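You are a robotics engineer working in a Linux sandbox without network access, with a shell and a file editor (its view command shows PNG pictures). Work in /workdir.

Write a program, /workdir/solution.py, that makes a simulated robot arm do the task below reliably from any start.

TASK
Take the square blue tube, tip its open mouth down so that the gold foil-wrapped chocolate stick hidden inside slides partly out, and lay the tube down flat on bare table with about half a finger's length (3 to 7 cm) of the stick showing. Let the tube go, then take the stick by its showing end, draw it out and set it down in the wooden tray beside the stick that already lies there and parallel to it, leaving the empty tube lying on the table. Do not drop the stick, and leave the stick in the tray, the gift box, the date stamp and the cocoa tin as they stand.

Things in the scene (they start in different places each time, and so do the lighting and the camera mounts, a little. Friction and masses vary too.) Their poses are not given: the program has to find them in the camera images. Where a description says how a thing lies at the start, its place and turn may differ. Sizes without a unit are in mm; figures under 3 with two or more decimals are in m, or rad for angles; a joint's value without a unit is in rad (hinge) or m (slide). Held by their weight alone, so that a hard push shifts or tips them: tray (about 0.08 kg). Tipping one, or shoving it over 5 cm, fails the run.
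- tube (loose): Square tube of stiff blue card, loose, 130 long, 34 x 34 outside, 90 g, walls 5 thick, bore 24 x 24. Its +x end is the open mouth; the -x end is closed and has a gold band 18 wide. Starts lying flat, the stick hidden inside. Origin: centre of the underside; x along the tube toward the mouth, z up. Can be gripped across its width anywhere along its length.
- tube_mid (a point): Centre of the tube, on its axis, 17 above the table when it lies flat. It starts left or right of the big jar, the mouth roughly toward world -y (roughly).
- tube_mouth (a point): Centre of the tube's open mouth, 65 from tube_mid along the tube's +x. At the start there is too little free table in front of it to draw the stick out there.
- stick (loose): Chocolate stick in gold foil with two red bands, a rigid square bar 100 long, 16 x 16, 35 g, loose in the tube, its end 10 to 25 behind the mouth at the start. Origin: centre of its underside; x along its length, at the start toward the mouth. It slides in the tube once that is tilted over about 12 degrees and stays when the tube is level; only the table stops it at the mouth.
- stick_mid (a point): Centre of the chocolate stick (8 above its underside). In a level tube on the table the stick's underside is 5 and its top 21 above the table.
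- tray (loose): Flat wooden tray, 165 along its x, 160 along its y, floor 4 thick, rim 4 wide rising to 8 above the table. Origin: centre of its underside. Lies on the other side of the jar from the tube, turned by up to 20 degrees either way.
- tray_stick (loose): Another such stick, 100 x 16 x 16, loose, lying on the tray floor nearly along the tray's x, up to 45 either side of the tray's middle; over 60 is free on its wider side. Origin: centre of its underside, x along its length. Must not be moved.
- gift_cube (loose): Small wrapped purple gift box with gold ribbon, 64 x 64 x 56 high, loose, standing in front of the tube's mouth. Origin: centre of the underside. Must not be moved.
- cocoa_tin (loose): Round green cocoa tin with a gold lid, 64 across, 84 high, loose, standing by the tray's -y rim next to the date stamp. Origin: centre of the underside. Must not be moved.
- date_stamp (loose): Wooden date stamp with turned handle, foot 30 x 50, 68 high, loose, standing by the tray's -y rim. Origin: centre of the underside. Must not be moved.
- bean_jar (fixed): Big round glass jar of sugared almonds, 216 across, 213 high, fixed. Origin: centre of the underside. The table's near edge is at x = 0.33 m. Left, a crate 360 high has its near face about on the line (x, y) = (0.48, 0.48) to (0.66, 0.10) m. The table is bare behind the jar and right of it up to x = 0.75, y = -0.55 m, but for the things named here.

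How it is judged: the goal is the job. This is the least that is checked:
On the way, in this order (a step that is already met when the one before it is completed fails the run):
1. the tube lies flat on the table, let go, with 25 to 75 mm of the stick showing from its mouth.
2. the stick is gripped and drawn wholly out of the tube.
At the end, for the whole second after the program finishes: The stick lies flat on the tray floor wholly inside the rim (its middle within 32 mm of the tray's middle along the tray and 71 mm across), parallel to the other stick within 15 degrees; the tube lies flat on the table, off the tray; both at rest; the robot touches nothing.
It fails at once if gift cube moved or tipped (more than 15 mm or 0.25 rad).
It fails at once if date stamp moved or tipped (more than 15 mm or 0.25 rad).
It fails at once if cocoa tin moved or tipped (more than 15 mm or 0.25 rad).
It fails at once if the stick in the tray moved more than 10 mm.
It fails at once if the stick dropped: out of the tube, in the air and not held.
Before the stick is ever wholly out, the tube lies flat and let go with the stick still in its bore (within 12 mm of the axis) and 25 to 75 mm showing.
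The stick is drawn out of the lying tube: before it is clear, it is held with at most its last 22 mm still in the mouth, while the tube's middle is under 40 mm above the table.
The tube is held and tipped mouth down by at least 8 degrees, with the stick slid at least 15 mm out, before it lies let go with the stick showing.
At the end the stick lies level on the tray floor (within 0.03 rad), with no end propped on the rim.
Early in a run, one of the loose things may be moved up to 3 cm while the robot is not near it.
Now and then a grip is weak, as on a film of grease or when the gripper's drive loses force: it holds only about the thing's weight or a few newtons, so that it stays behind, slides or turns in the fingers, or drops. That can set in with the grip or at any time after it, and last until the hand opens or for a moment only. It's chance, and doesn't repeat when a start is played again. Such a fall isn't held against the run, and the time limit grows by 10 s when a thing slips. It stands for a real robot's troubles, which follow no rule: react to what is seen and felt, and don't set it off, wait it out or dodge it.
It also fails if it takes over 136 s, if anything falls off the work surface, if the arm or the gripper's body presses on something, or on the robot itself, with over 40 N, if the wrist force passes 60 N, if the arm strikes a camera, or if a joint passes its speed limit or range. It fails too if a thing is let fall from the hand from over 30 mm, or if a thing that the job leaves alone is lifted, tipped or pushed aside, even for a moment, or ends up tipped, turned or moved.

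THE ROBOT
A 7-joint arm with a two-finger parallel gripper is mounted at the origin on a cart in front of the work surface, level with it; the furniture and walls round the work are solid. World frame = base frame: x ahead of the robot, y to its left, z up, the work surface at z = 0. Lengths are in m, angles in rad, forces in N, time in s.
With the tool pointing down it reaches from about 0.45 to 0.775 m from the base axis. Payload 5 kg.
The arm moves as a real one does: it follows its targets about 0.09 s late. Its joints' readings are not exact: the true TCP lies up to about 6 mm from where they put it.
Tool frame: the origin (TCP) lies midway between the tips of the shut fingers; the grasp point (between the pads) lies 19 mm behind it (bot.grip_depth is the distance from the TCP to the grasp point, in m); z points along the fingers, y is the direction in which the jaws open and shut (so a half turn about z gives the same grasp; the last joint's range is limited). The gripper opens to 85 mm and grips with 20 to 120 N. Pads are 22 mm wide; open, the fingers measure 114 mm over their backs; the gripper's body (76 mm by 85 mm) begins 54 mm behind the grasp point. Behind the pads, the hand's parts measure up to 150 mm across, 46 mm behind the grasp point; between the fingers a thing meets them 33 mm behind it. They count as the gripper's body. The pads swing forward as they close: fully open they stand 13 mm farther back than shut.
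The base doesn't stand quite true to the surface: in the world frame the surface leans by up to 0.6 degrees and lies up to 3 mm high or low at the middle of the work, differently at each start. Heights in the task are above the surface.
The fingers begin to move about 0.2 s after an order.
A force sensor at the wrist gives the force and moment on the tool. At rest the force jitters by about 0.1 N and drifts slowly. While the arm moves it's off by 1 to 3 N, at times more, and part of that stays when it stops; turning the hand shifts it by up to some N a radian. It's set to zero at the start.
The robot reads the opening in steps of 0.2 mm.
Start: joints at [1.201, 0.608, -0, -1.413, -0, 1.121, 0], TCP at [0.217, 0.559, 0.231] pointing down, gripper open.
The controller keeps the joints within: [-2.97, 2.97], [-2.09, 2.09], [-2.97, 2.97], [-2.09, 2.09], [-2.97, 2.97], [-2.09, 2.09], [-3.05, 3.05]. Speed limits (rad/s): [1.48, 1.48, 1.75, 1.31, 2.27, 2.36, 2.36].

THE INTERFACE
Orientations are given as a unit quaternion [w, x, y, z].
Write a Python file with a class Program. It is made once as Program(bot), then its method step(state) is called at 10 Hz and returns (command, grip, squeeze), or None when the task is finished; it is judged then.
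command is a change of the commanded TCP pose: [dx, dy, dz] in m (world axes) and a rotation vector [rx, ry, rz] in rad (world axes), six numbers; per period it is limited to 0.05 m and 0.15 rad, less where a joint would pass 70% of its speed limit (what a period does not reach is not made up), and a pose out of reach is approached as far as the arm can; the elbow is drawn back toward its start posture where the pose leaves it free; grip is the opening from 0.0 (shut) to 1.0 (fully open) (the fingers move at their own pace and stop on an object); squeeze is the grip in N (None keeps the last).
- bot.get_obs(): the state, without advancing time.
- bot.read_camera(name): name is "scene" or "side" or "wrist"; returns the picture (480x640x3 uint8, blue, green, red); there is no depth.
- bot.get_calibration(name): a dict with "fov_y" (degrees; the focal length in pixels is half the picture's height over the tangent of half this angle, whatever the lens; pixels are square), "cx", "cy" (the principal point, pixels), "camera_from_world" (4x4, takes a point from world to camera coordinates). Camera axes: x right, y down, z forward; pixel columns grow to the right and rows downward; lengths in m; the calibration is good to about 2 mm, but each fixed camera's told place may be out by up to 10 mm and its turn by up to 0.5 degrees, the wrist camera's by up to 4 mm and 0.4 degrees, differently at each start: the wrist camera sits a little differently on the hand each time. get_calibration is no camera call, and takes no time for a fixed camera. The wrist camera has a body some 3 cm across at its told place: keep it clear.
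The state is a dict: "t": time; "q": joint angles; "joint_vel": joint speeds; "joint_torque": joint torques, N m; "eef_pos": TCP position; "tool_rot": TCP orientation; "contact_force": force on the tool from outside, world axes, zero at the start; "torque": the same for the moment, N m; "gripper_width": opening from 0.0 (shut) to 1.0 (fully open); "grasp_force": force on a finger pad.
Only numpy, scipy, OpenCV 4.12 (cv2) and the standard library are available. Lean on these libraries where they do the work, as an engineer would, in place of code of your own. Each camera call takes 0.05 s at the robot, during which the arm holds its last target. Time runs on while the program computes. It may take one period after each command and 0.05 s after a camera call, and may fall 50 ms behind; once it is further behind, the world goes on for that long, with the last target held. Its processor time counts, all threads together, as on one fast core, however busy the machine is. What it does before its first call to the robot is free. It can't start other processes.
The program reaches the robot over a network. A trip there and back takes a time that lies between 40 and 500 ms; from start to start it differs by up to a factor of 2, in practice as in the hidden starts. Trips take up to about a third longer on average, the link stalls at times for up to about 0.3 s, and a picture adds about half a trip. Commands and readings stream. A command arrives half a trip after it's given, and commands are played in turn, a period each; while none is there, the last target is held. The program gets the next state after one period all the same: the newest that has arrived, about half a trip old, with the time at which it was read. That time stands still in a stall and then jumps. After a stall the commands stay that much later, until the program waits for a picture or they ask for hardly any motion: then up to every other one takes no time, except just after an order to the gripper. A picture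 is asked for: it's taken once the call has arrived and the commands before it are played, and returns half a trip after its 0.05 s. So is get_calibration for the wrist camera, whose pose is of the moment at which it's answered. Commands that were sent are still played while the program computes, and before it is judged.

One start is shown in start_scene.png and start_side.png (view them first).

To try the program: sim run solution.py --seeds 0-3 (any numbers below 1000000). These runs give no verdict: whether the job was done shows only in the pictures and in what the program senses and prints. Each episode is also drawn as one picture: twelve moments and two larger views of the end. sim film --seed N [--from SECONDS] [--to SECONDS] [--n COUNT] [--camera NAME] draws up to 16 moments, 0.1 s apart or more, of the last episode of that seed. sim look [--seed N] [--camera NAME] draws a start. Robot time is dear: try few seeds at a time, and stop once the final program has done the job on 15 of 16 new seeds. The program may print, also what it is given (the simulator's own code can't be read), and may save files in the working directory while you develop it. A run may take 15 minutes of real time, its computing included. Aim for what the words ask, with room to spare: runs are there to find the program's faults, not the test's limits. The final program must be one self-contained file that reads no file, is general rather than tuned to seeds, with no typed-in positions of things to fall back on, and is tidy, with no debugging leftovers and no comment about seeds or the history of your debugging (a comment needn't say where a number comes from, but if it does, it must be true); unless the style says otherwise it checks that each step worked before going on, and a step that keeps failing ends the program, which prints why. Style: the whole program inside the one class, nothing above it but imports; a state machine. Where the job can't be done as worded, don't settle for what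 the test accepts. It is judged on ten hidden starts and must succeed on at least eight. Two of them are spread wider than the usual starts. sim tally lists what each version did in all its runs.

View /workdir/start_scene.png

View /workdir/start_side.png

```bash
cd /workdir; ls -la; sim --help; sim run --help; sim look --help; sim film --help; nproc; python3 -V
```

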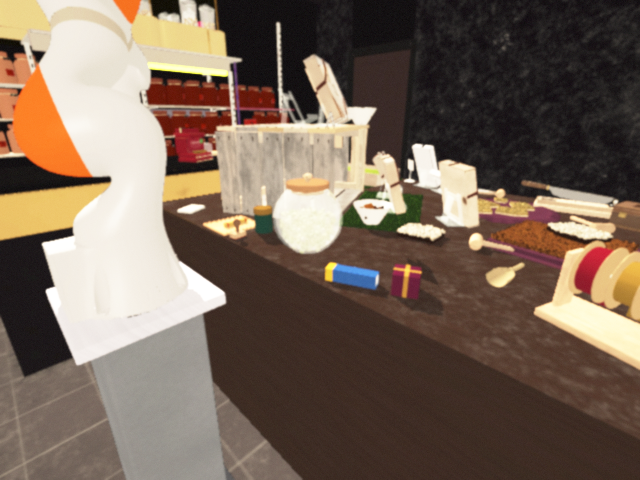

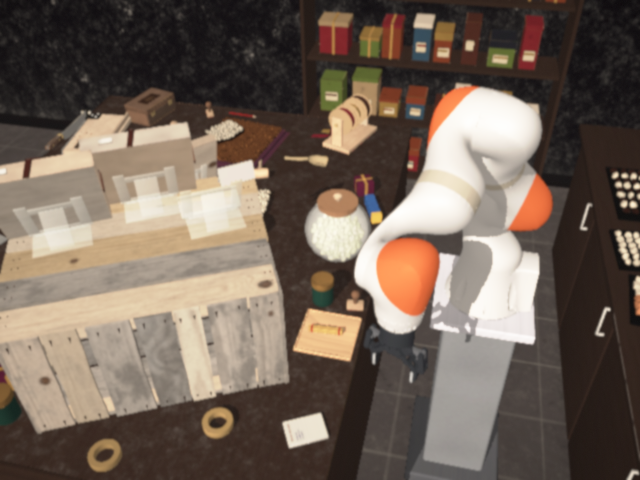

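```text
total 800
drwxr-xr-x  3 agent agent   4096 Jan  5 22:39 .
drwxr-xr-x 23 root  root    4096 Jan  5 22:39 ..
drwxr-xr-x  2 agent agent   4096 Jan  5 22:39 pics
-rw-r--r--  1 agent agent 453232 Jan  1  1970 start_scene.png
-rw-r--r--  1 agent agent 349697 Jan  1  1970 start_side.png
usage: sim [-h] {run,look,film,tally} ...

positional arguments:
  {run,look,film,tally}

options:
  -h, --help            show this help message and exit
usage: sim run [-h] [--seeds SEEDS] [--film] program

positional arguments:
  program

options:
  -h, --help     show this help message and exit
  --seeds SEEDS
  --film
usage: sim look [-h] [--seed SEED] [--camera CAMERA]

options:
  -h, --help       show this help message and exit
  --seed SEED
  --camera CAMERA
usage: sim film [-h] [--seed SEED] [--from START] [--to STOP] [--n N]
                [--camera CAMERA]

options:
  -h, --help       show this help message and exit
  --seed SEED
  --from START
  --to STOP
  --n N
  --camera CAMERA
4
Python 3.13.15
```

```bash
cd /workdir; for s in 1 2 3 4 5 6 7 8; do sim look --seed $s --camera side; done; sim look --seed 1; sim look --seed 1 --camera wrist; ls pics; sim tally
```

```text
picture: /workdir/pics/look_1.png
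picture: /workdir/pics/look_2.png
picture: /workdir/pics/look_3.png
picture: /workdir/pics/look_4.png
picture: /workdir/pics/look_5.png
picture: /workdir/pics/look_6.png
picture: /workdir/pics/look_7.png
picture: /workdir/pics/look_8.png
picture: /workdir/pics/look_9.png
picture: /workdir/pics/look_10.png
look_1.png
look_10.png
look_2.png
look_3.png
look_4.png
look_5.png
look_6.png
look_7.png
look_8.png
look_9.png
no runs yet
```

```bash
cd /workdir; python3 -c "
import cv2,numpy as np
im=[cv2.imread(f'pics/look_{i}.png') for i in range(1,11)]
print([i.shape for i in im])
im=[cv2.resize(i,(640,480)) for i in im]
im=im[:8]+[im[9]]
cv2.imwrite('m.png',np.vstack([np.hstack(im[i:i+3]) for i in (0,3,6)]))"
```

View /workdir/m.png

```text
[(480, 640, 3), (480, 640, 3), (480, 640, 3), (480, 640, 3), (480, 640, 3), (480, 640, 3), (480, 640, 3), (480, 640, 3), (480, 640, 3), (480, 640, 3)]
```

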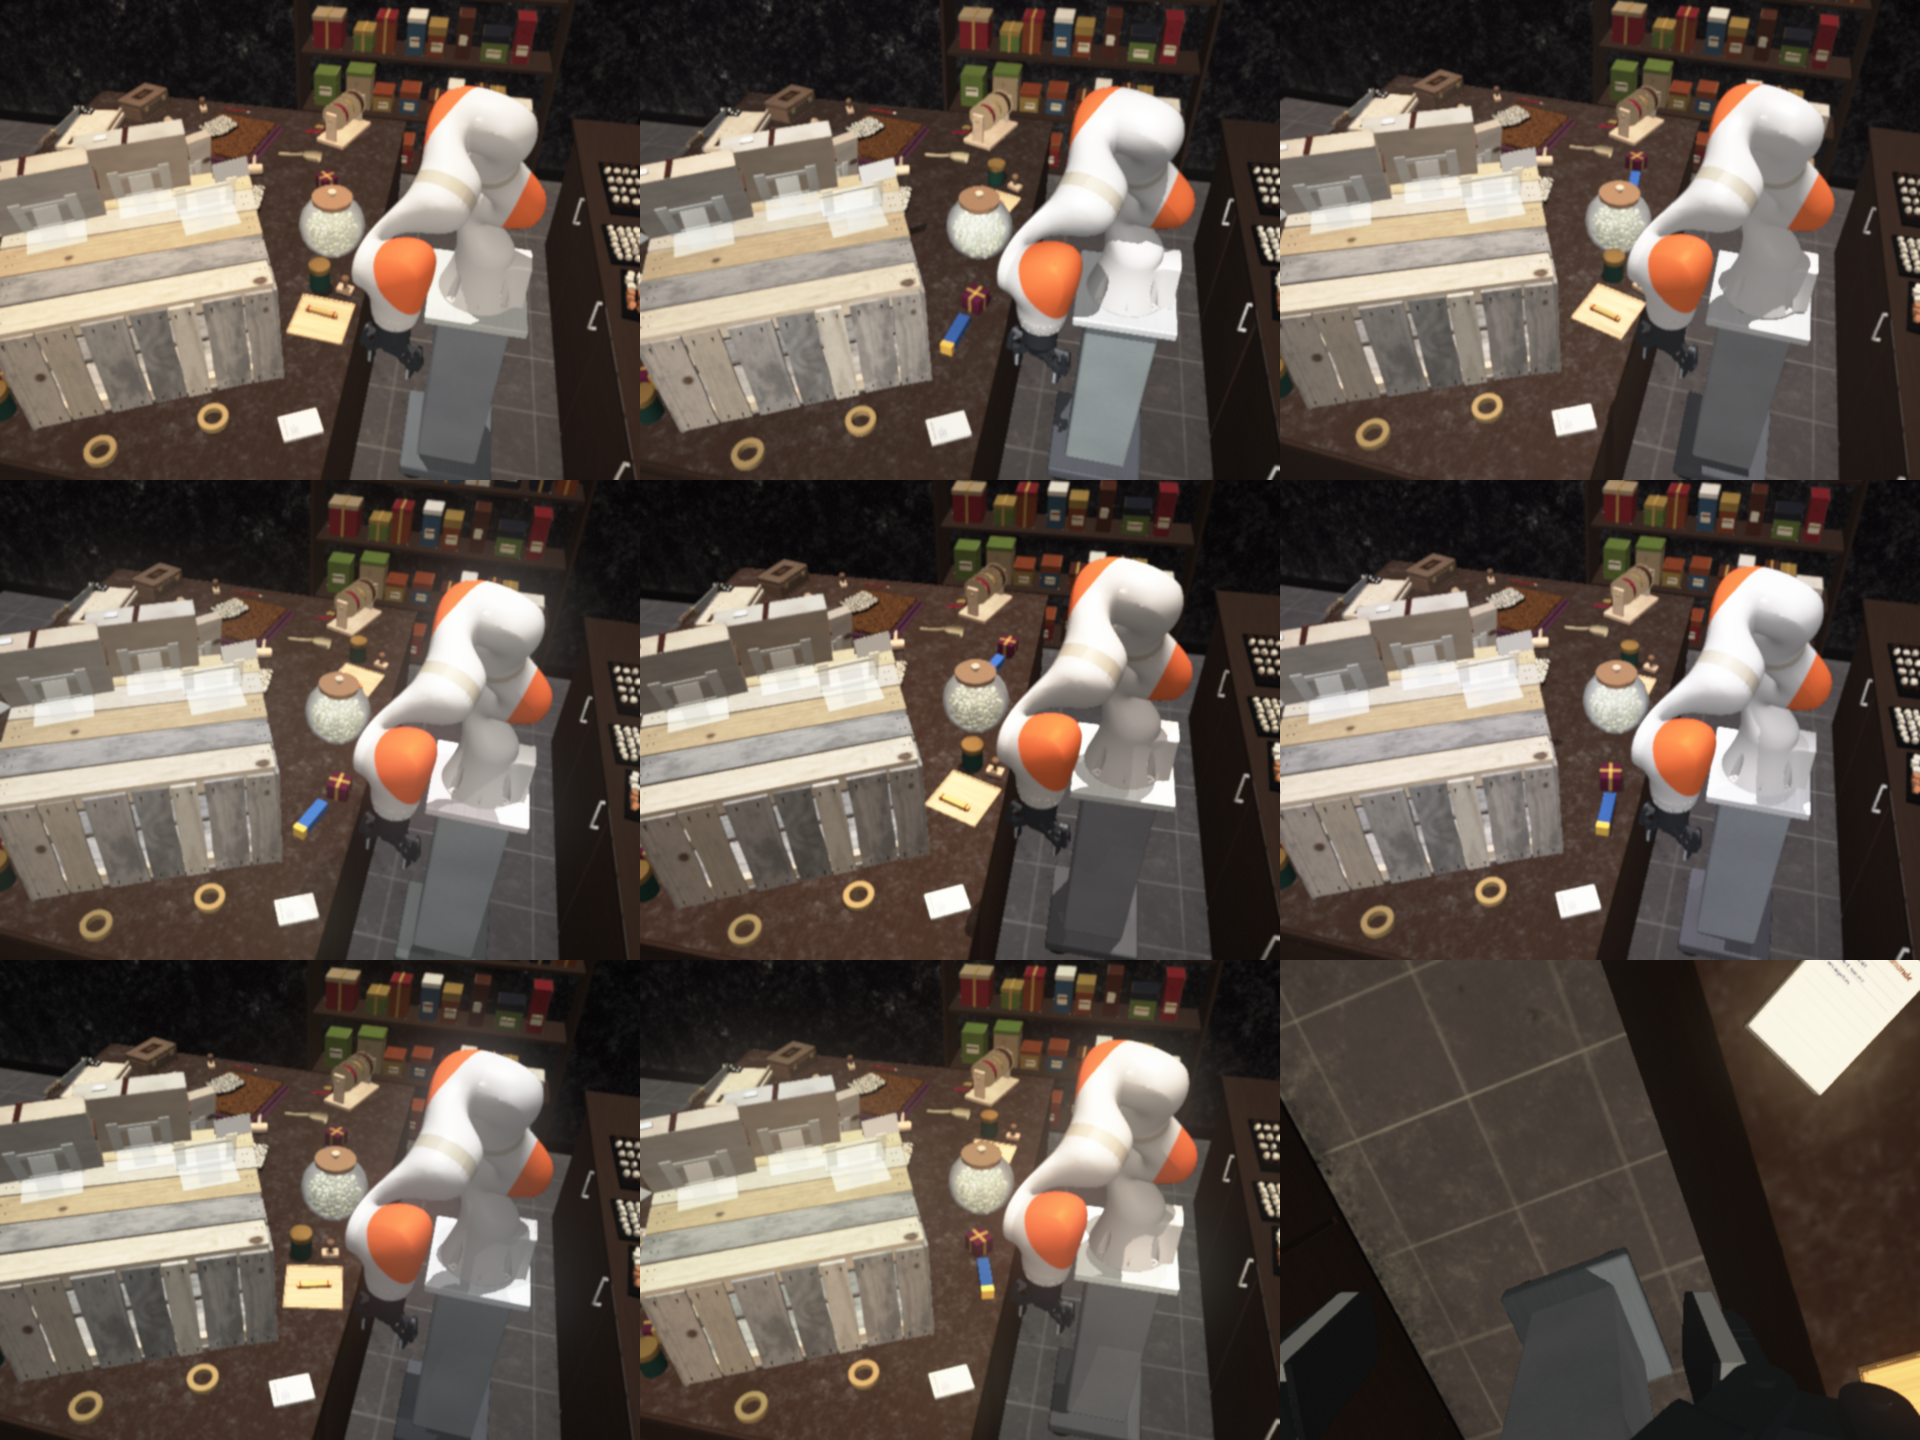

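```bash
cd /workdir; mkdir -p d; cat > probe.py <<'E'
import numpy as np, cv2
from scipy.spatial.transform import Rotation as R
np.set_printoptions(precision=4,suppress=True)
class Program:
    def __init__(s,bot): s.bot=bot
    def step(s,st):
        print(st)
        for n in ('scene','side','wrist'):
            c=s.bot.get_calibration(n); T=np.linalg.inv(c['camera_from_world']); print(n,{k:v for k,v in c.items() if k!='camera_from_world'}); print(T)
            print(s.bot.get_obs()['t'])
        E=np.eye(4);E[:3,:3]=R.from_quat(st['tool_rot'],scalar_first=True).as_matrix();E[:3,3]=st['eef_pos']
        print(E);print(np.linalg.inv(E)@T)
        return None
E
sim run probe.py --seeds 1-2
```

```text
seed 1: ran (1.55 s)
  peaks (forces smoothed over 0.04 s; joint_speed as a share of its limit): {'wrist_N': 0.02, 'joint_speed': 0.0}
  printed:
    {'t': 0.0, 'q': array([ 1.201 ,  0.6078,  0.    , -1.4132,  0.    ,  1.1206, -0.    ]), 'joint_vel': array([-0.0029, -0.0001,  0.0035,  0.0029,  0.002 ,  0.0025,  0.0014]), 'joint_torque': array([ -0.4565, -58.3829,  -0.7121,  23.9049,  -0.6574,  -0.0032,
             0.0062]), 'eef_pos': array([0.2169, 0.5594, 0.2313]), 'tool_rot': array([ 0.    ,  0.8251,  0.5651, -0.    ]), 'contact_force': array([0., 0., 0.]), 'torque': array([ 0.0066, -0.0152,  0.0045]), 'grasp_force': 0.0, 'gripper_width': 1.0009953161592504}
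    scene {'fov_y': 72.94366315521935, 'cx': 319.86189117303286, 'cy': 237.04010712313917}
    [[ 0.6877 -0.2612  0.6774 -0.1565]
     [-0.726  -0.2349  0.6464 -0.7874]
     [-0.0097 -0.9363 -0.3512  0.4062]
     [ 0.      0.      0.      1.    ]]
    0.0
    side {'fov_y': 42.141292784282186, 'cx': 324.4595458058977, 'cy': 228.95527458426292}
    [[-0.9771 -0.1372  0.1627  0.1688]
     [-0.2128  0.6156 -0.7588  1.468 ]
     [ 0.0039 -0.776  -0.6307  1.3748]
     [ 0.      0.      0.      1.    ]]
    0.0
    wrist {'fov_y': 50.198201541766686, 'cx': 320.4629958085827, 'cy': 244.7911254664538}
    [[ 0.9324 -0.3482 -0.0972  0.2574]
     [-0.3615 -0.8979 -0.2513  0.6177]
     [ 0.0003  0.2695 -0.963   0.3738]
     [ 0.      0.      0.      1.    ]]
    0.1333
    [[ 0.3614  0.9324 -0.      0.2169]
     [ 0.9324 -0.3614 -0.      0.5594]
     [-0.     -0.     -1.      0.2313]
     [ 0.      0.      0.      1.    ]]
    [[-0.0001 -0.963  -0.2695  0.0689]
     [ 1.     -0.0002  0.0002  0.0167]
     [-0.0003 -0.2695  0.963  -0.1425]
     [ 0.      0.      0.      1.    ]]
seed 2: ran (1.66 s)
  peaks (forces smoothed over 0.04 s; joint_speed as a share of its limit): {'wrist_N': 0.02, 'joint_speed': 0.0}
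  printed:
    {'t': 0.0, 'q': array([ 1.201 ,  0.6078,  0.    , -1.4132, -0.    ,  1.1206,  0.    ]), 'joint_vel': array([ 0.002 ,  0.001 ,  0.0018, -0.0031,  0.0014,  0.0009,  0.0002]), 'joint_torque': array([ -0.0664, -58.7569,  -0.5439,  23.7446,  -0.6416,   0.0242,
            -0.0011]), 'eef_pos': array([0.2168, 0.5594, 0.2313]), 'tool_rot': array([ 0.    ,  0.8251,  0.5651, -0.    ]), 'contact_force': array([0., 0., 0.]), 'torque': array([ 0.0017,  0.0087, -0.0047]), 'grasp_force': 0.0, 'gripper_width': 1.0009953161592504}
    scene {'fov_y': 72.94366315521935, 'cx': 319.86189117303286, 'cy': 237.04010712313917}
    [[ 0.6895 -0.2527  0.6788 -0.1844]
     [-0.7243 -0.2369  0.6475 -0.8071]
     [-0.0027 -0.9381 -0.3464  0.3995]
     [ 0.      0.      0.      1.    ]]
    0.0
    side {'fov_y': 42.141292784282186, 'cx': 324.4595458058977, 'cy': 228.95527458426292}
    [[-0.9741 -0.1238  0.1892  0.1612]
     [-0.2246  0.6265 -0.7463  1.4551]
     [-0.0262 -0.7695 -0.6381  1.3783]
     [ 0.      0.      0.      1.    ]]
    0.0
    wrist {'fov_y': 50.198201541766686, 'cx': 320.4629958085827, 'cy': 244.7911254664538}
    [[ 0.9324 -0.3482 -0.0972  0.2574]
     [-0.3615 -0.8979 -0.2513  0.6177]
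     [ 0.0003  0.2695 -0.963   0.3738]
     [ 0.      0.      0.      1.    ]]
    0.2083
    [[ 0.3614  0.9324 -0.      0.2168]
     [ 0.9324 -0.3614 -0.      0.5594]
     [-0.      0.     -1.      0.2313]
     [ 0.      0.      0.      1.    ]]
    [[-0.0001 -0.963  -0.2695  0.0689]
     [ 1.     -0.0002  0.0002  0.0167]
     [-0.0003 -0.2695  0.963  -0.1425]
     [ 0.      0.      0.      1.    ]]
2 run
```

```bash
cd /workdir; cat > probe.py <<'E'
import numpy as np, cv2, pickle, time
from scipy.spatial.transform import Rotation as R
np.set_printoptions(precision=4,suppress=True,linewidth=150)
class Program:
    def __init__(s,bot):
        s.bot=bot; s.g=None; s.grip=1.; s.rec=[]
    def step(s,st):
        s.st=st
        if s.g is None:
            s.p=st['eef_pos'].copy(); s.r=R.from_quat(st['tool_rot'],scalar_first=True); s.g=s.run()
        c=next(s.g,None)
        return None if c is None else (c,s.grip,40)
    def move(s,p,yaw,n):
        r=R.from_euler('xz',[np.pi,yaw]); dp=np.array(p)-s.p; dr=(r*s.r.inv()).as_rotvec()
        u=np.diff(.5-.5*np.cos(np.linspace(0,np.pi,n+1)))
        for k in u: yield np.r_[dp,dr]*k
        s.p=np.array(p); s.r=r
        for i in range(6):
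            yield np.zeros(6)
        print(round(s.st['t'],2),(s.st['eef_pos']-s.p)*1e3,(R.from_quat(s.st['tool_rot'],scalar_first=True)*r.inv()).as_rotvec(),s.st['q'],s.st['contact_force'])
    def snap(s,n='wrist'):
        s.rec.append((n,s.bot.read_camera(n),s.bot.get_calibration(n),s.bot.get_obs()))
    def run(s):
        s.snap('scene');s.snap('side')
        yield from s.move([.3,.45,.38],0,16)
        yield from s.move([.38,.33,.38],-1.57,18); s.snap()
        yield from s.move([.45,.05,.38],-1.57,18); s.snap()
        s.grip=0
        yield from s.move([.45,-.25,.38],-1.57,18); s.snap()
        yield from s.move([.62,-.25,.33],-1.57,18); s.snap()
        pickle.dump(s.rec,open('d/survey_%d.pk'%(abs(s.rec[0][2]['camera_from_world'][0][3])*1e5),'wb'))
E
sim run probe.py --seeds 1-4; ls d; python3 -c "
import cv2,numpy as np,pickle,glob
rows=[np.hstack([r[1] for r in pickle.load(open(f,'rb'))[2:]]) for f in sorted(glob.glob('d/survey*'))]
cv2.imwrite('m.png',cv2.resize(np.vstack(rows),None,fx=.78,fy=.78,interpolation=cv2.INTER_AREA))"
```

View /workdir/m.png

```text
seed 1: ran (16.89 s)
  peaks (forces smoothed over 0.04 s; joint_speed as a share of its limit): {'wrist_N': 1.91, 'joint_speed': 0.46}
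  printed:
    2.95 [ 0.0075  0.0096 -0.0006] [ 0. -0.  0.] [ 1.1265  0.3644 -0.1979 -1.397   0.0713  1.3872  0.9282] [-0.6943  0.4731 -0.3986]
    5.36 [ 0.0001 -0.0013 -0.0013] [-0.  0.  0.] [ 0.9505  0.2808 -0.2983 -1.5145  0.0834  1.3588  2.2156] [-0.7186  1.5431  0.3426]
    8.47 [ 0.0087 -0.0018 -0.0009] [-0. -0. -0.] [ 0.3634  0.1596 -0.2882 -1.6584  0.0465  1.3303  1.6377] [-0.829   0.8822 -0.0186]
    11.61 [-0.0011 -0.0038 -0.0044] [-0.  0. -0.] [-0.2912  0.3071 -0.2805 -1.4796  0.0855  1.367   0.9934] [-0.7199  1.0264  0.1674]
    14.72 [ 0.0043 -0.0019 -0.0023] [-0. -0. -0.] [-0.3388  0.705  -0.0888 -0.9946  0.058   1.4442  1.1562] [-1.0618  0.9393 -0.0899]
seed 2: ran (18.01 s)
  peaks (forces smoothed over 0.04 s; joint_speed as a share of its limit): {'wrist_N': 2.62, 'joint_speed': 0.46}
  printed:
    3.1 [0.0081 0.0062 0.0011] [ 0.     -0.      0.0001] [ 1.1309  0.3647 -0.204  -1.397   0.0736  1.3873  0.9264] [-0.3079 -0.2543 -0.5112]
    5.42 [-0.163   0.2499  0.0035] [-0.     -0.      0.0039] [ 0.9712  0.2827 -0.3242 -1.5143  0.091   1.3594  2.206 ] [-0.8247  0.1572  0.2352]
    8.89 [ 0.0051  0.0023 -0.0029] [-0.     -0.     -0.0001] [ 0.3724  0.1601 -0.2985 -1.6584  0.0483  1.3304  1.6362] [-0.2394 -0.0066 -0.0203]
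    12.22 [-0.0176  0.0559 -0.0233] [-0.      0.     -0.0002] [-0.2787  0.3081 -0.2967 -1.4797  0.0906  1.3673  0.9896] [-0.15   -0.0991  0.0849]
    15.61 [-0.0006  0.0026 -0.0148] [0. 0. 0.] [-0.3377  0.705  -0.091  -0.9946  0.0594  1.4443  1.1554] [-0.5556  0.2543  0.6287]
seed 3: ran (19.44 s)
  peaks (forces smoothed over 0.04 s; joint_speed as a share of its limit): {'wrist_N': 2.19, 'joint_speed': 0.46}
  printed:
    3.32 [-0.1016  0.2205 -0.234 ] [ 0.0002 -0.0001  0.0026] [ 1.1392  0.3656 -0.215  -1.3972  0.0776  1.3869  0.9213] [ 0.1888 -0.8026  0.0122]
    5.72 [-0.2466  0.3771  0.0057] [-0.     -0.      0.0056] [ 0.9727  0.2829 -0.3258 -1.5143  0.0915  1.3595  2.2042] [ 0.0196 -0.3496  0.1483]
    9.38 [-0.021   0.0746 -0.0034] [-0.     -0.     -0.0003] [ 0.3787  0.1603 -0.3055 -1.6584  0.0494  1.3304  1.6354] [-0.4074 -0.5206 -0.7117]
    12.91 [-0.0347  1.351  -0.0303] [-0.0001  0.0001 -0.0003] [-0.2677  0.3074 -0.3078 -1.4817  0.0936  1.367   0.9893] [ 0.241  -0.6782 -0.6875]
    16.56 [-1.4104  0.0386  0.3215] [0.0001 0.0001 0.0001] [-0.3333  0.7016 -0.1007 -1.0001  0.0654  1.4428  1.1512] [-0.1474 -0.4508 -0.8216]
seed 4: ran (18.34 s)
  peaks (forces smoothed over 0.04 s; joint_speed as a share of its limit): {'wrist_N': 2.63, 'joint_speed': 0.46}
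  printed:
    3.23 [ 0.0081  0.0138 -0.0009] [ 0.     -0.      0.0002] [ 1.1332  0.3649 -0.2071 -1.397   0.0747  1.3873  0.9255] [0.356  0.9334 0.1209]
    5.62 [-0.1019  0.1585  0.0049] [-0.     -0.      0.0027] [ 0.9697  0.2825 -0.3226 -1.5144  0.0905  1.3594  2.2074] [ 0.9056  0.8805 -0.1509]
    9.11 [ 0.0054 -0.0046 -0.0018] [-0.     -0.     -0.0001] [ 0.3709  0.16   -0.2967 -1.6584  0.048   1.3304  1.6364] [1.0104 0.8318 0.0543]
    12.38 [-0.0169  0.0379 -0.0218] [-0.      0.     -0.0002] [-0.2794  0.3081 -0.2959 -1.4797  0.0904  1.3673  0.9897] [0.9245 0.6389 0.3145]
    15.78 [-0.0225  0.0073 -0.0319] [0. 0. 0.] [-0.3364  0.7051 -0.0935 -0.9947  0.0611  1.4443  1.1545] [0.9429 0.7467 0.3051]
seed 1 drawn, picture: /workdir/pics/film_6_1.png
seed 2 drawn, picture: /workdir/pics/film_6_2.png
seed 3 drawn, picture: /workdir/pics/film_6_3.png
seed 4 drawn, picture: /workdir/pics/film_6_4.png
4 run
survey_44581.pk
survey_45625.pk
survey_45631.pk
survey_46006.pk
```

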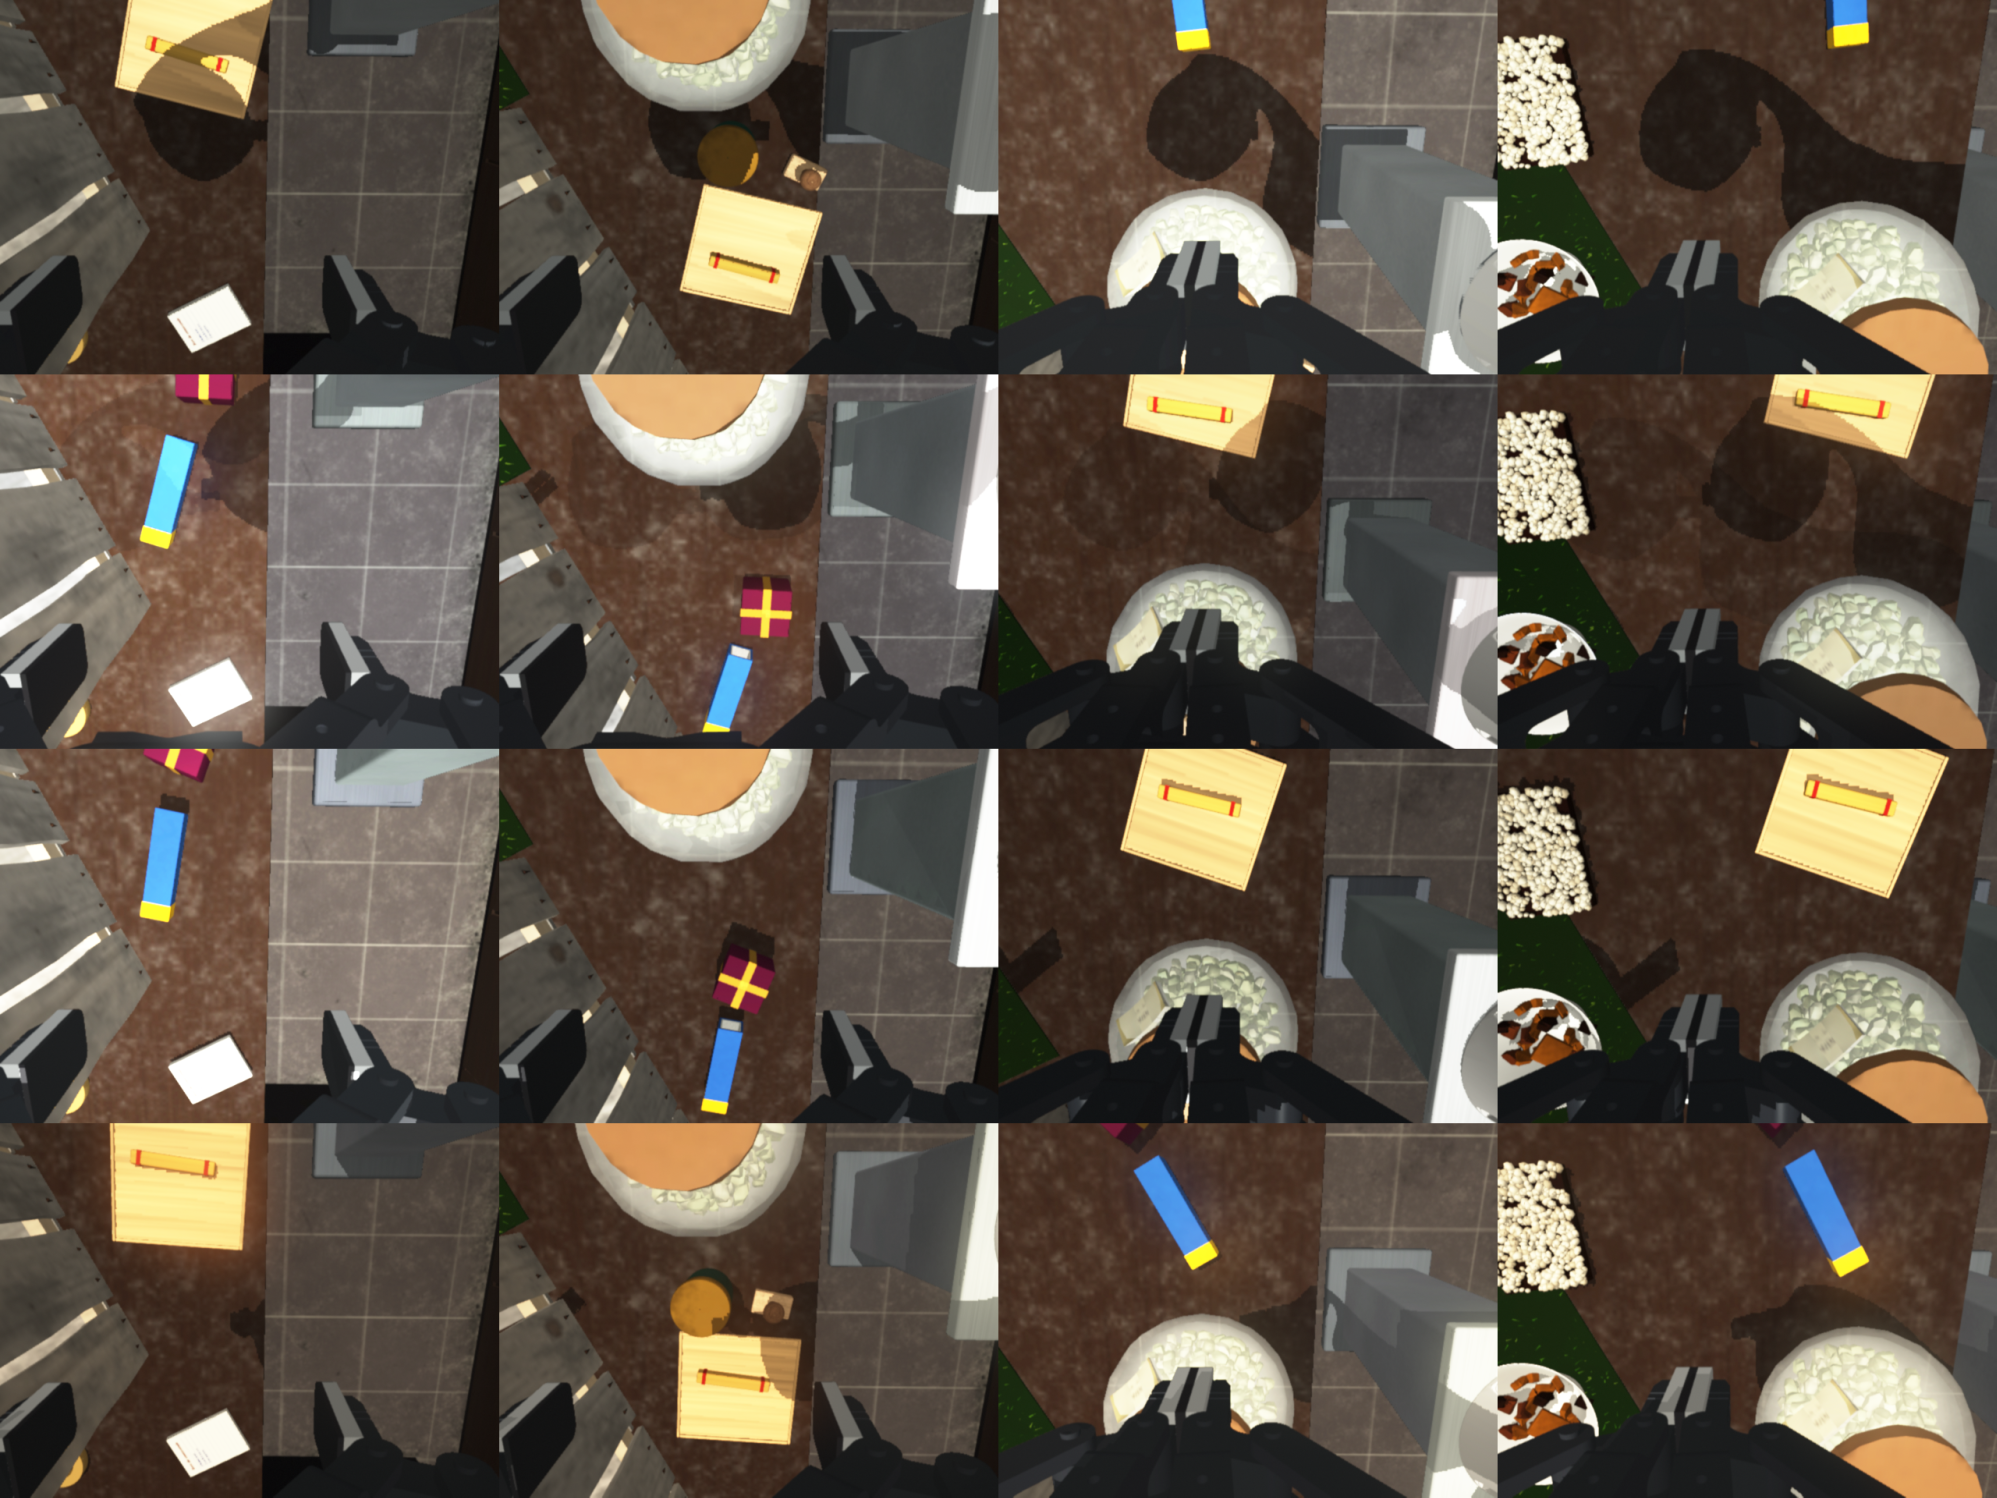

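```bash
cd /workdir; cat > ortho.py <<'E'
import cv2,numpy as np,pickle,glob
out=[]
for f in sorted(glob.glob('d/survey*')):
    rec=pickle.load(open(f,'rb'))
    X,Y=np.meshgrid(np.arange(.28,.85,.001),np.arange(.65,-.7,-.001))
    acc=np.zeros(X.shape+(3,),np.uint8)
    for n,im,c,o in [rec[i] for i in (0,5,4,2,3)]:
        T=np.array(c['camera_from_world']);P=np.stack([X,Y,0*X],-1)@T[:3,:3].T+T[:3,3];fo=240/np.tan(np.radians(c['fov_y']/2))
        u=(P[...,0]/P[...,2]*fo+c['cx']).astype('f');v=(P[...,1]/P[...,2]*fo+c['cy']).astype('f')
        m=(u>0)&(u<639)&(v>0)&(v<(479 if n!='wrist' else 330))
        acc[m]=cv2.remap(im,u,v,1)[m]
    for x in np.arange(.3,.85,.1): cv2.line(acc,(int((x-.28)*1e3),0),(int((x-.28)*1e3),2000),(0,255,0));cv2.putText(acc,'%.1f'%x,(int((x-.28)*1e3),20),0,.5,(0,255,255))
    for y in np.arange(-.6,.65,.1): cv2.line(acc,(0,int((.65-y)*1e3)),(900,int((.65-y)*1e3)),(0,255,0));cv2.putText(acc,'%.1f'%y,(0,int((.65-y)*1e3)),0,.5,(0,255,255))
    out.append(acc)
cv2.imwrite('m.png',np.hstack(out))
r=[pickle.load(open(f,'rb')) for f in sorted(glob.glob('d/survey*'))]
cv2.imwrite('m2.png',np.vstack([np.hstack([cv2.resize(x[5][1][280:400,190:330],None,fx=3.4,fy=3.4) for x in r]),np.hstack([cv2.resize(x[3][1][300:420,390:530],None,fx=3.4,fy=3.4) for x in r]),np.hstack([cv2.resize(x[3][1][300:420,0:140],None,fx=3.4,fy=3.4) for x in r])]))
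E
python3 ortho.py
```

View /workdir/m.png

View /workdir/m2.png

View /workdir/pics/film_6_2.png

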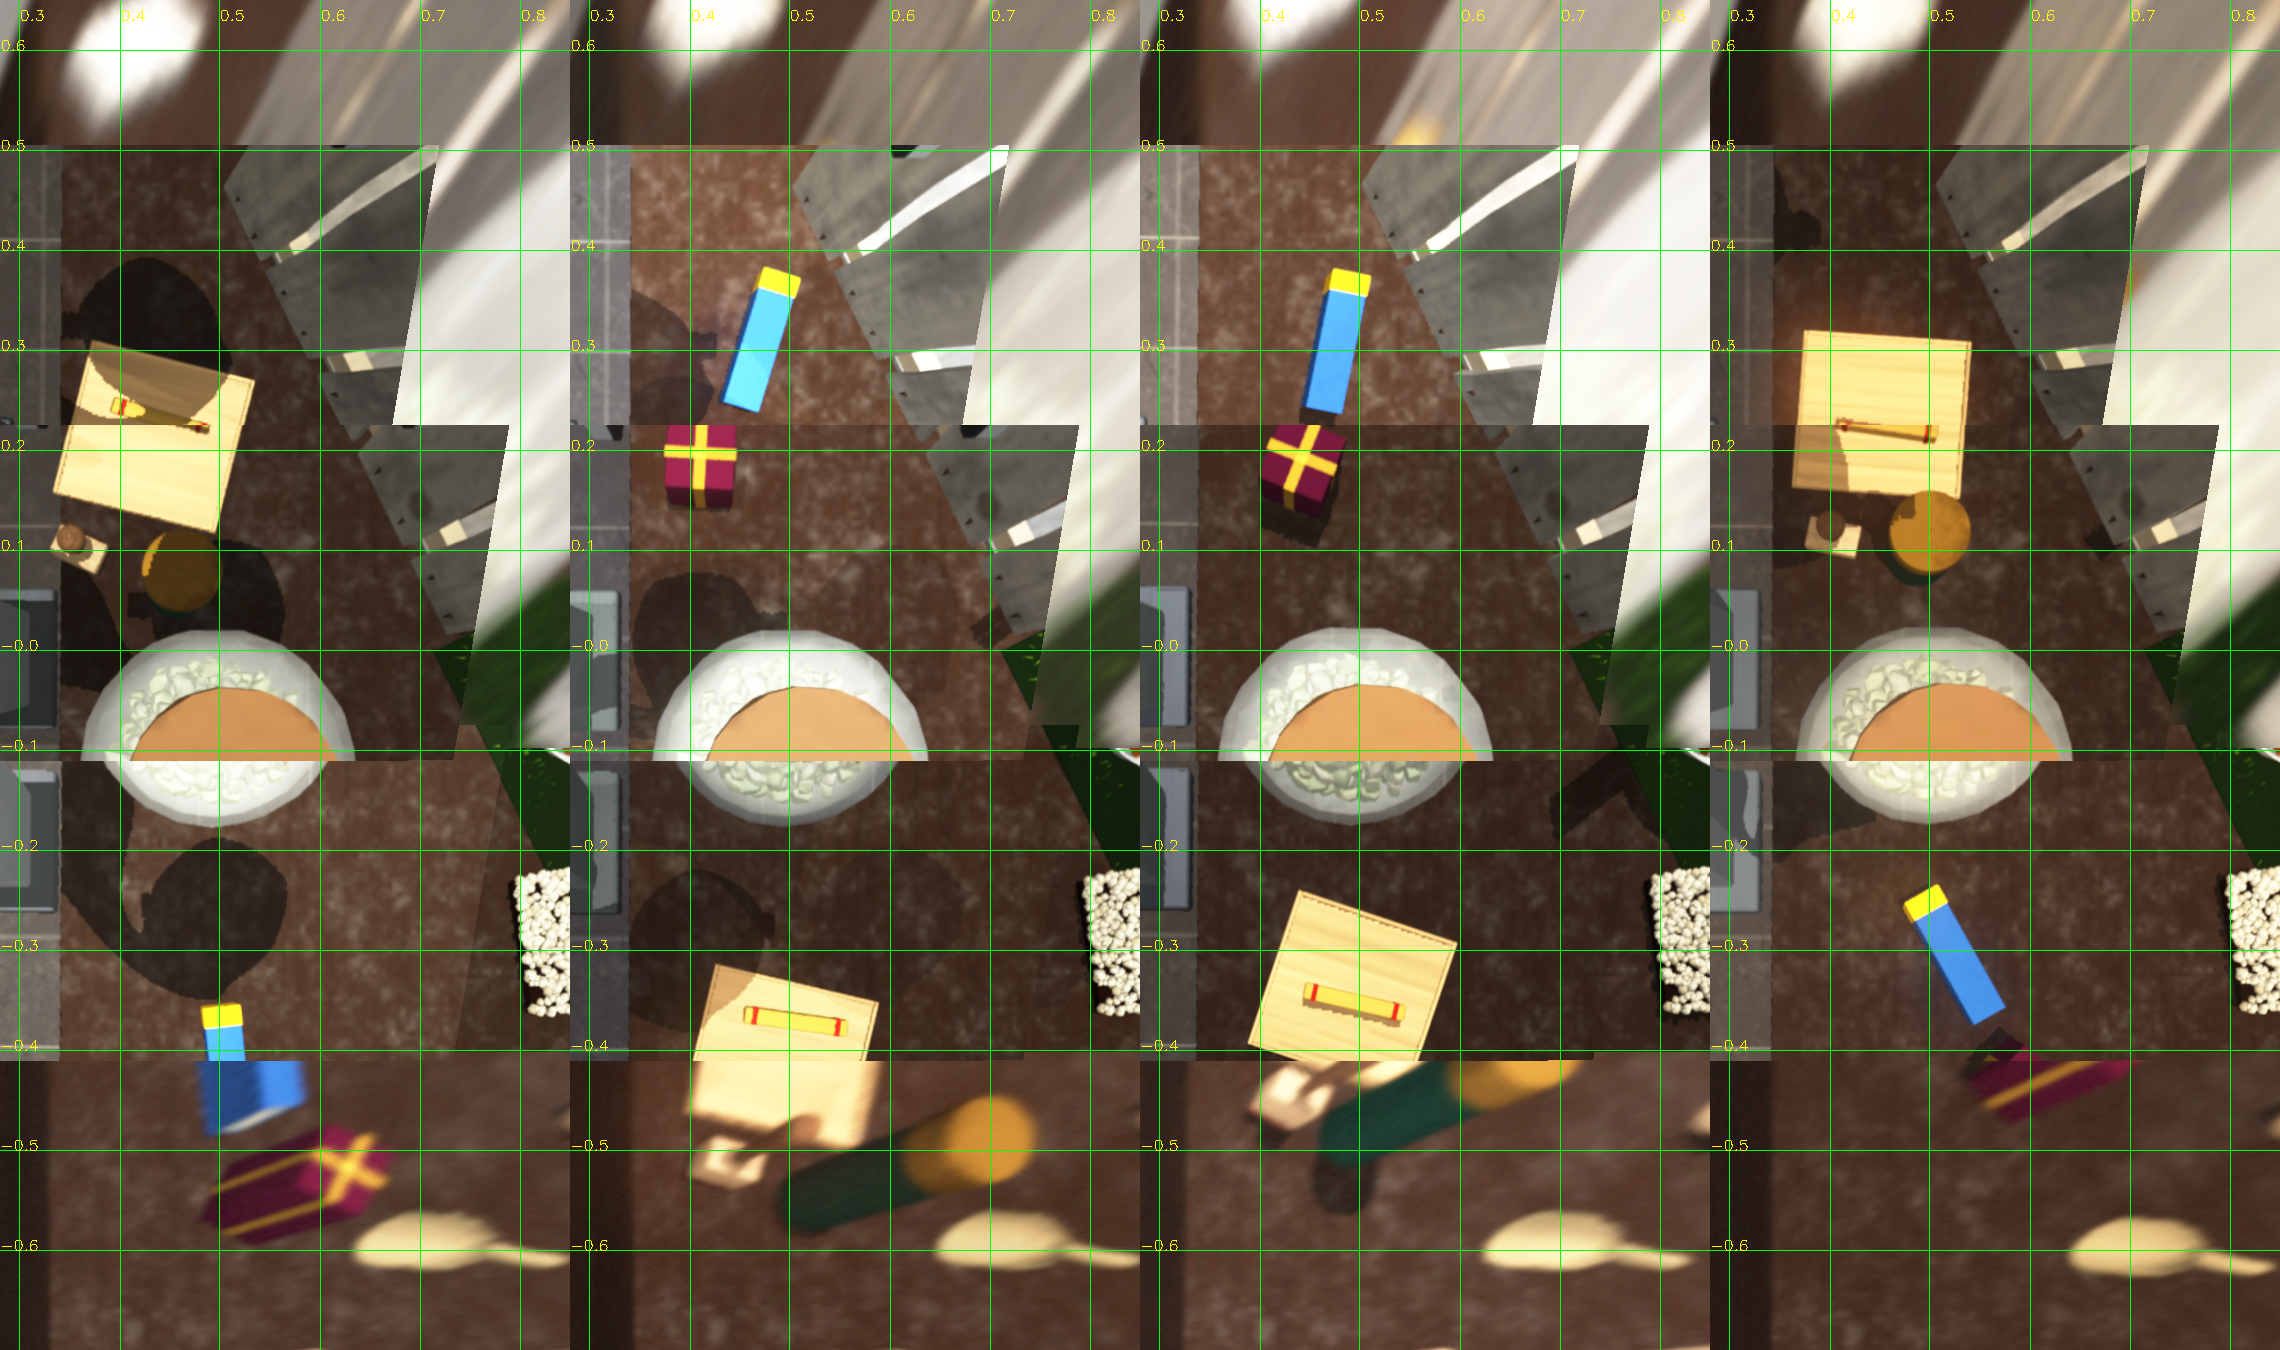

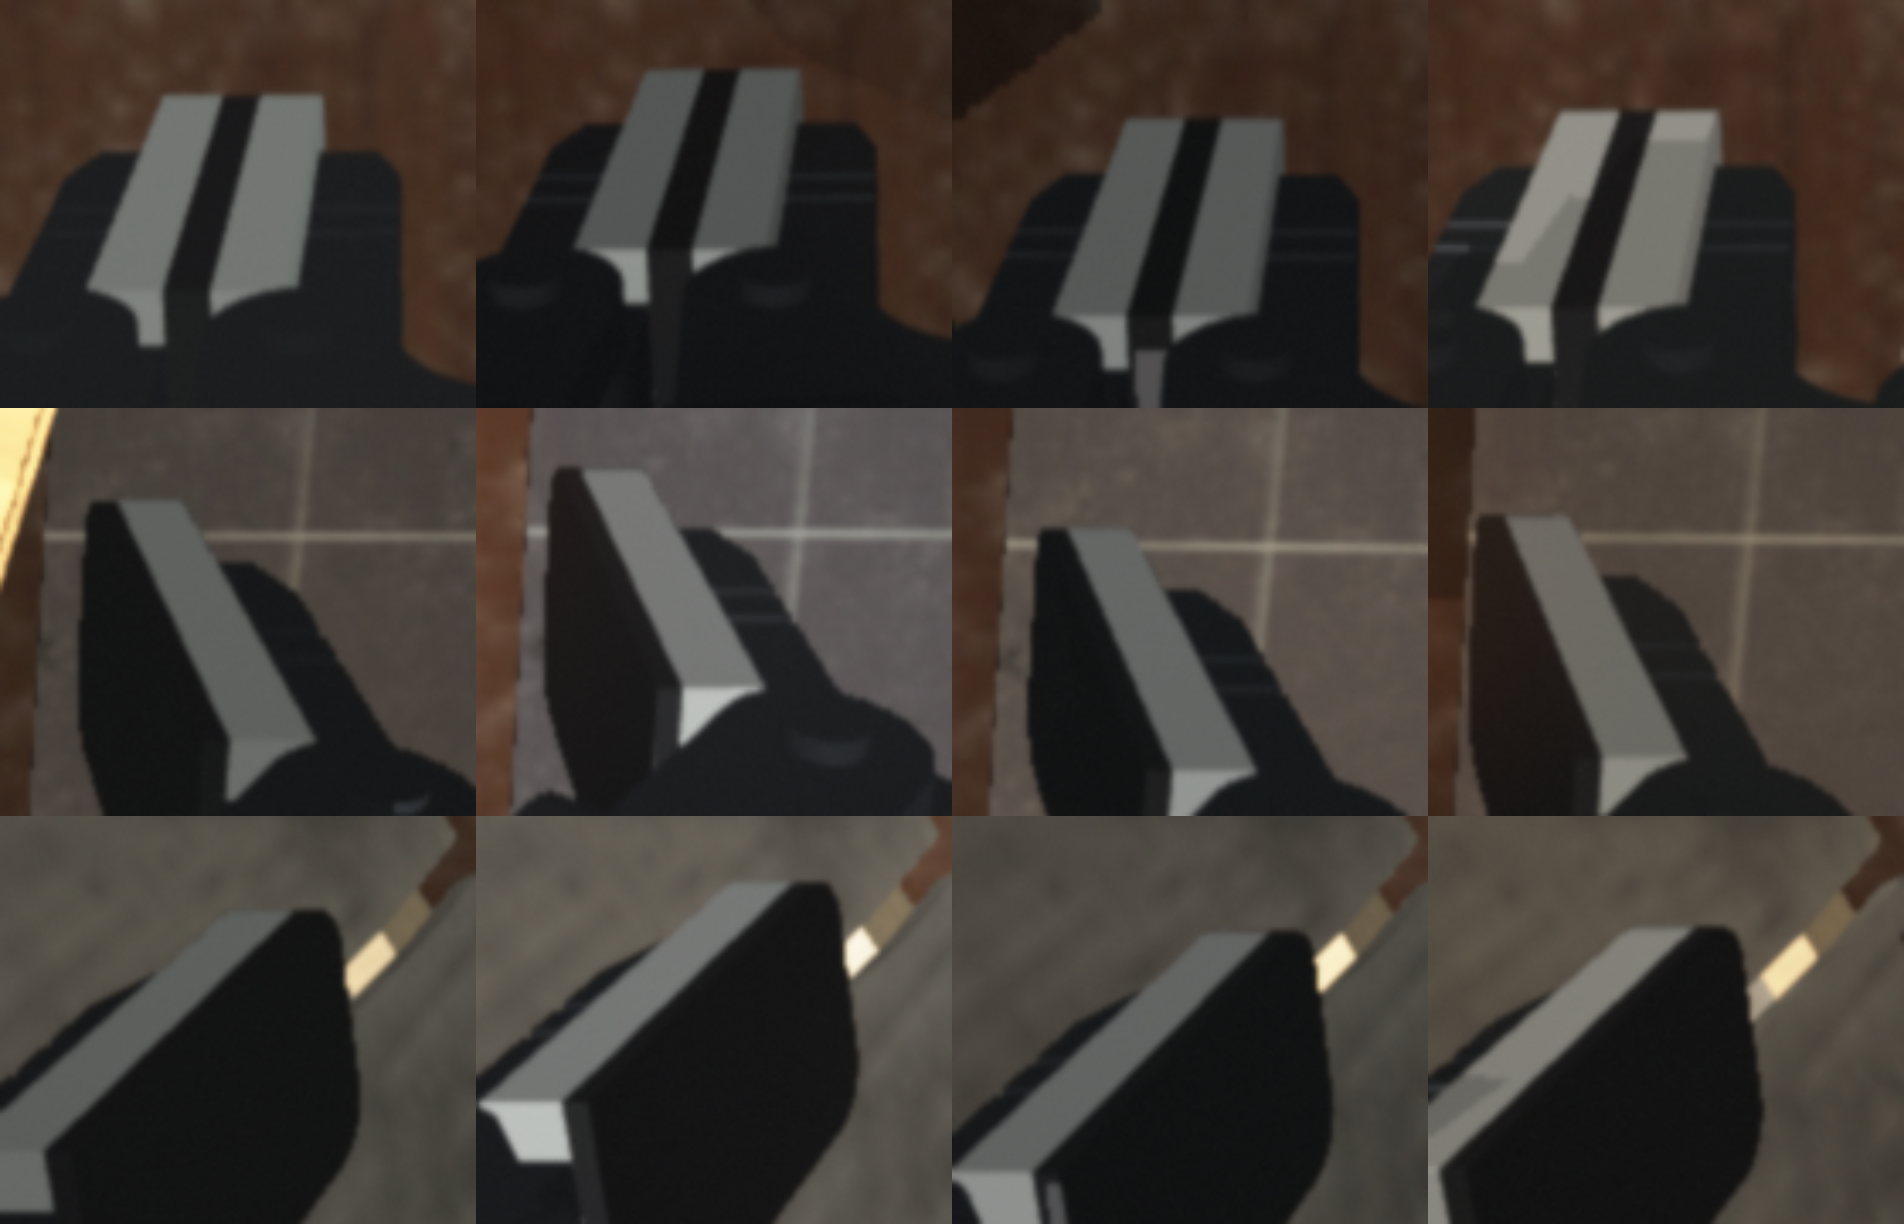

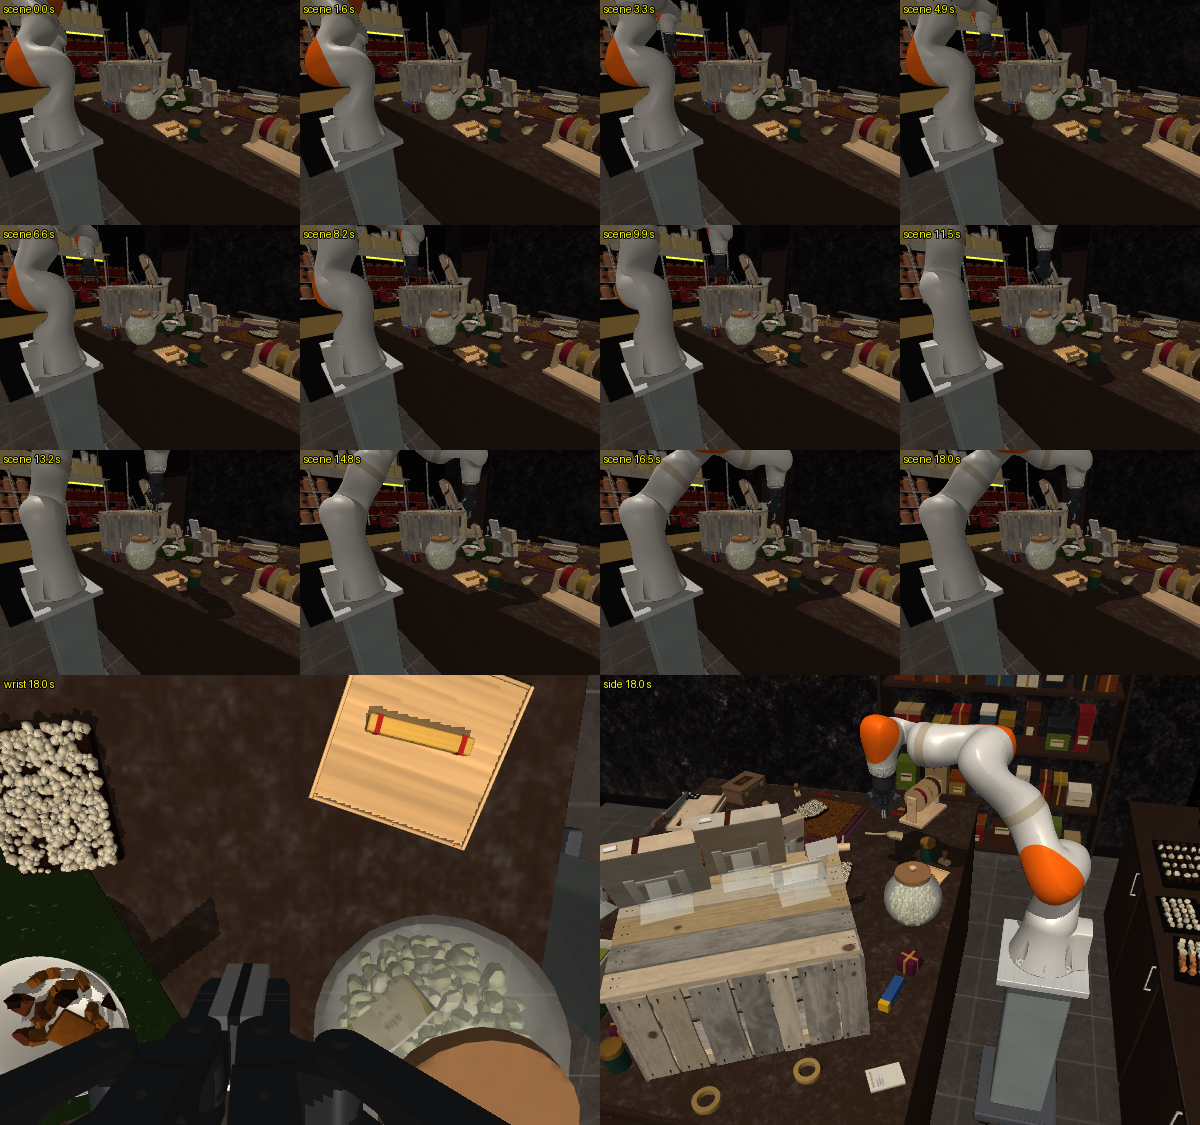

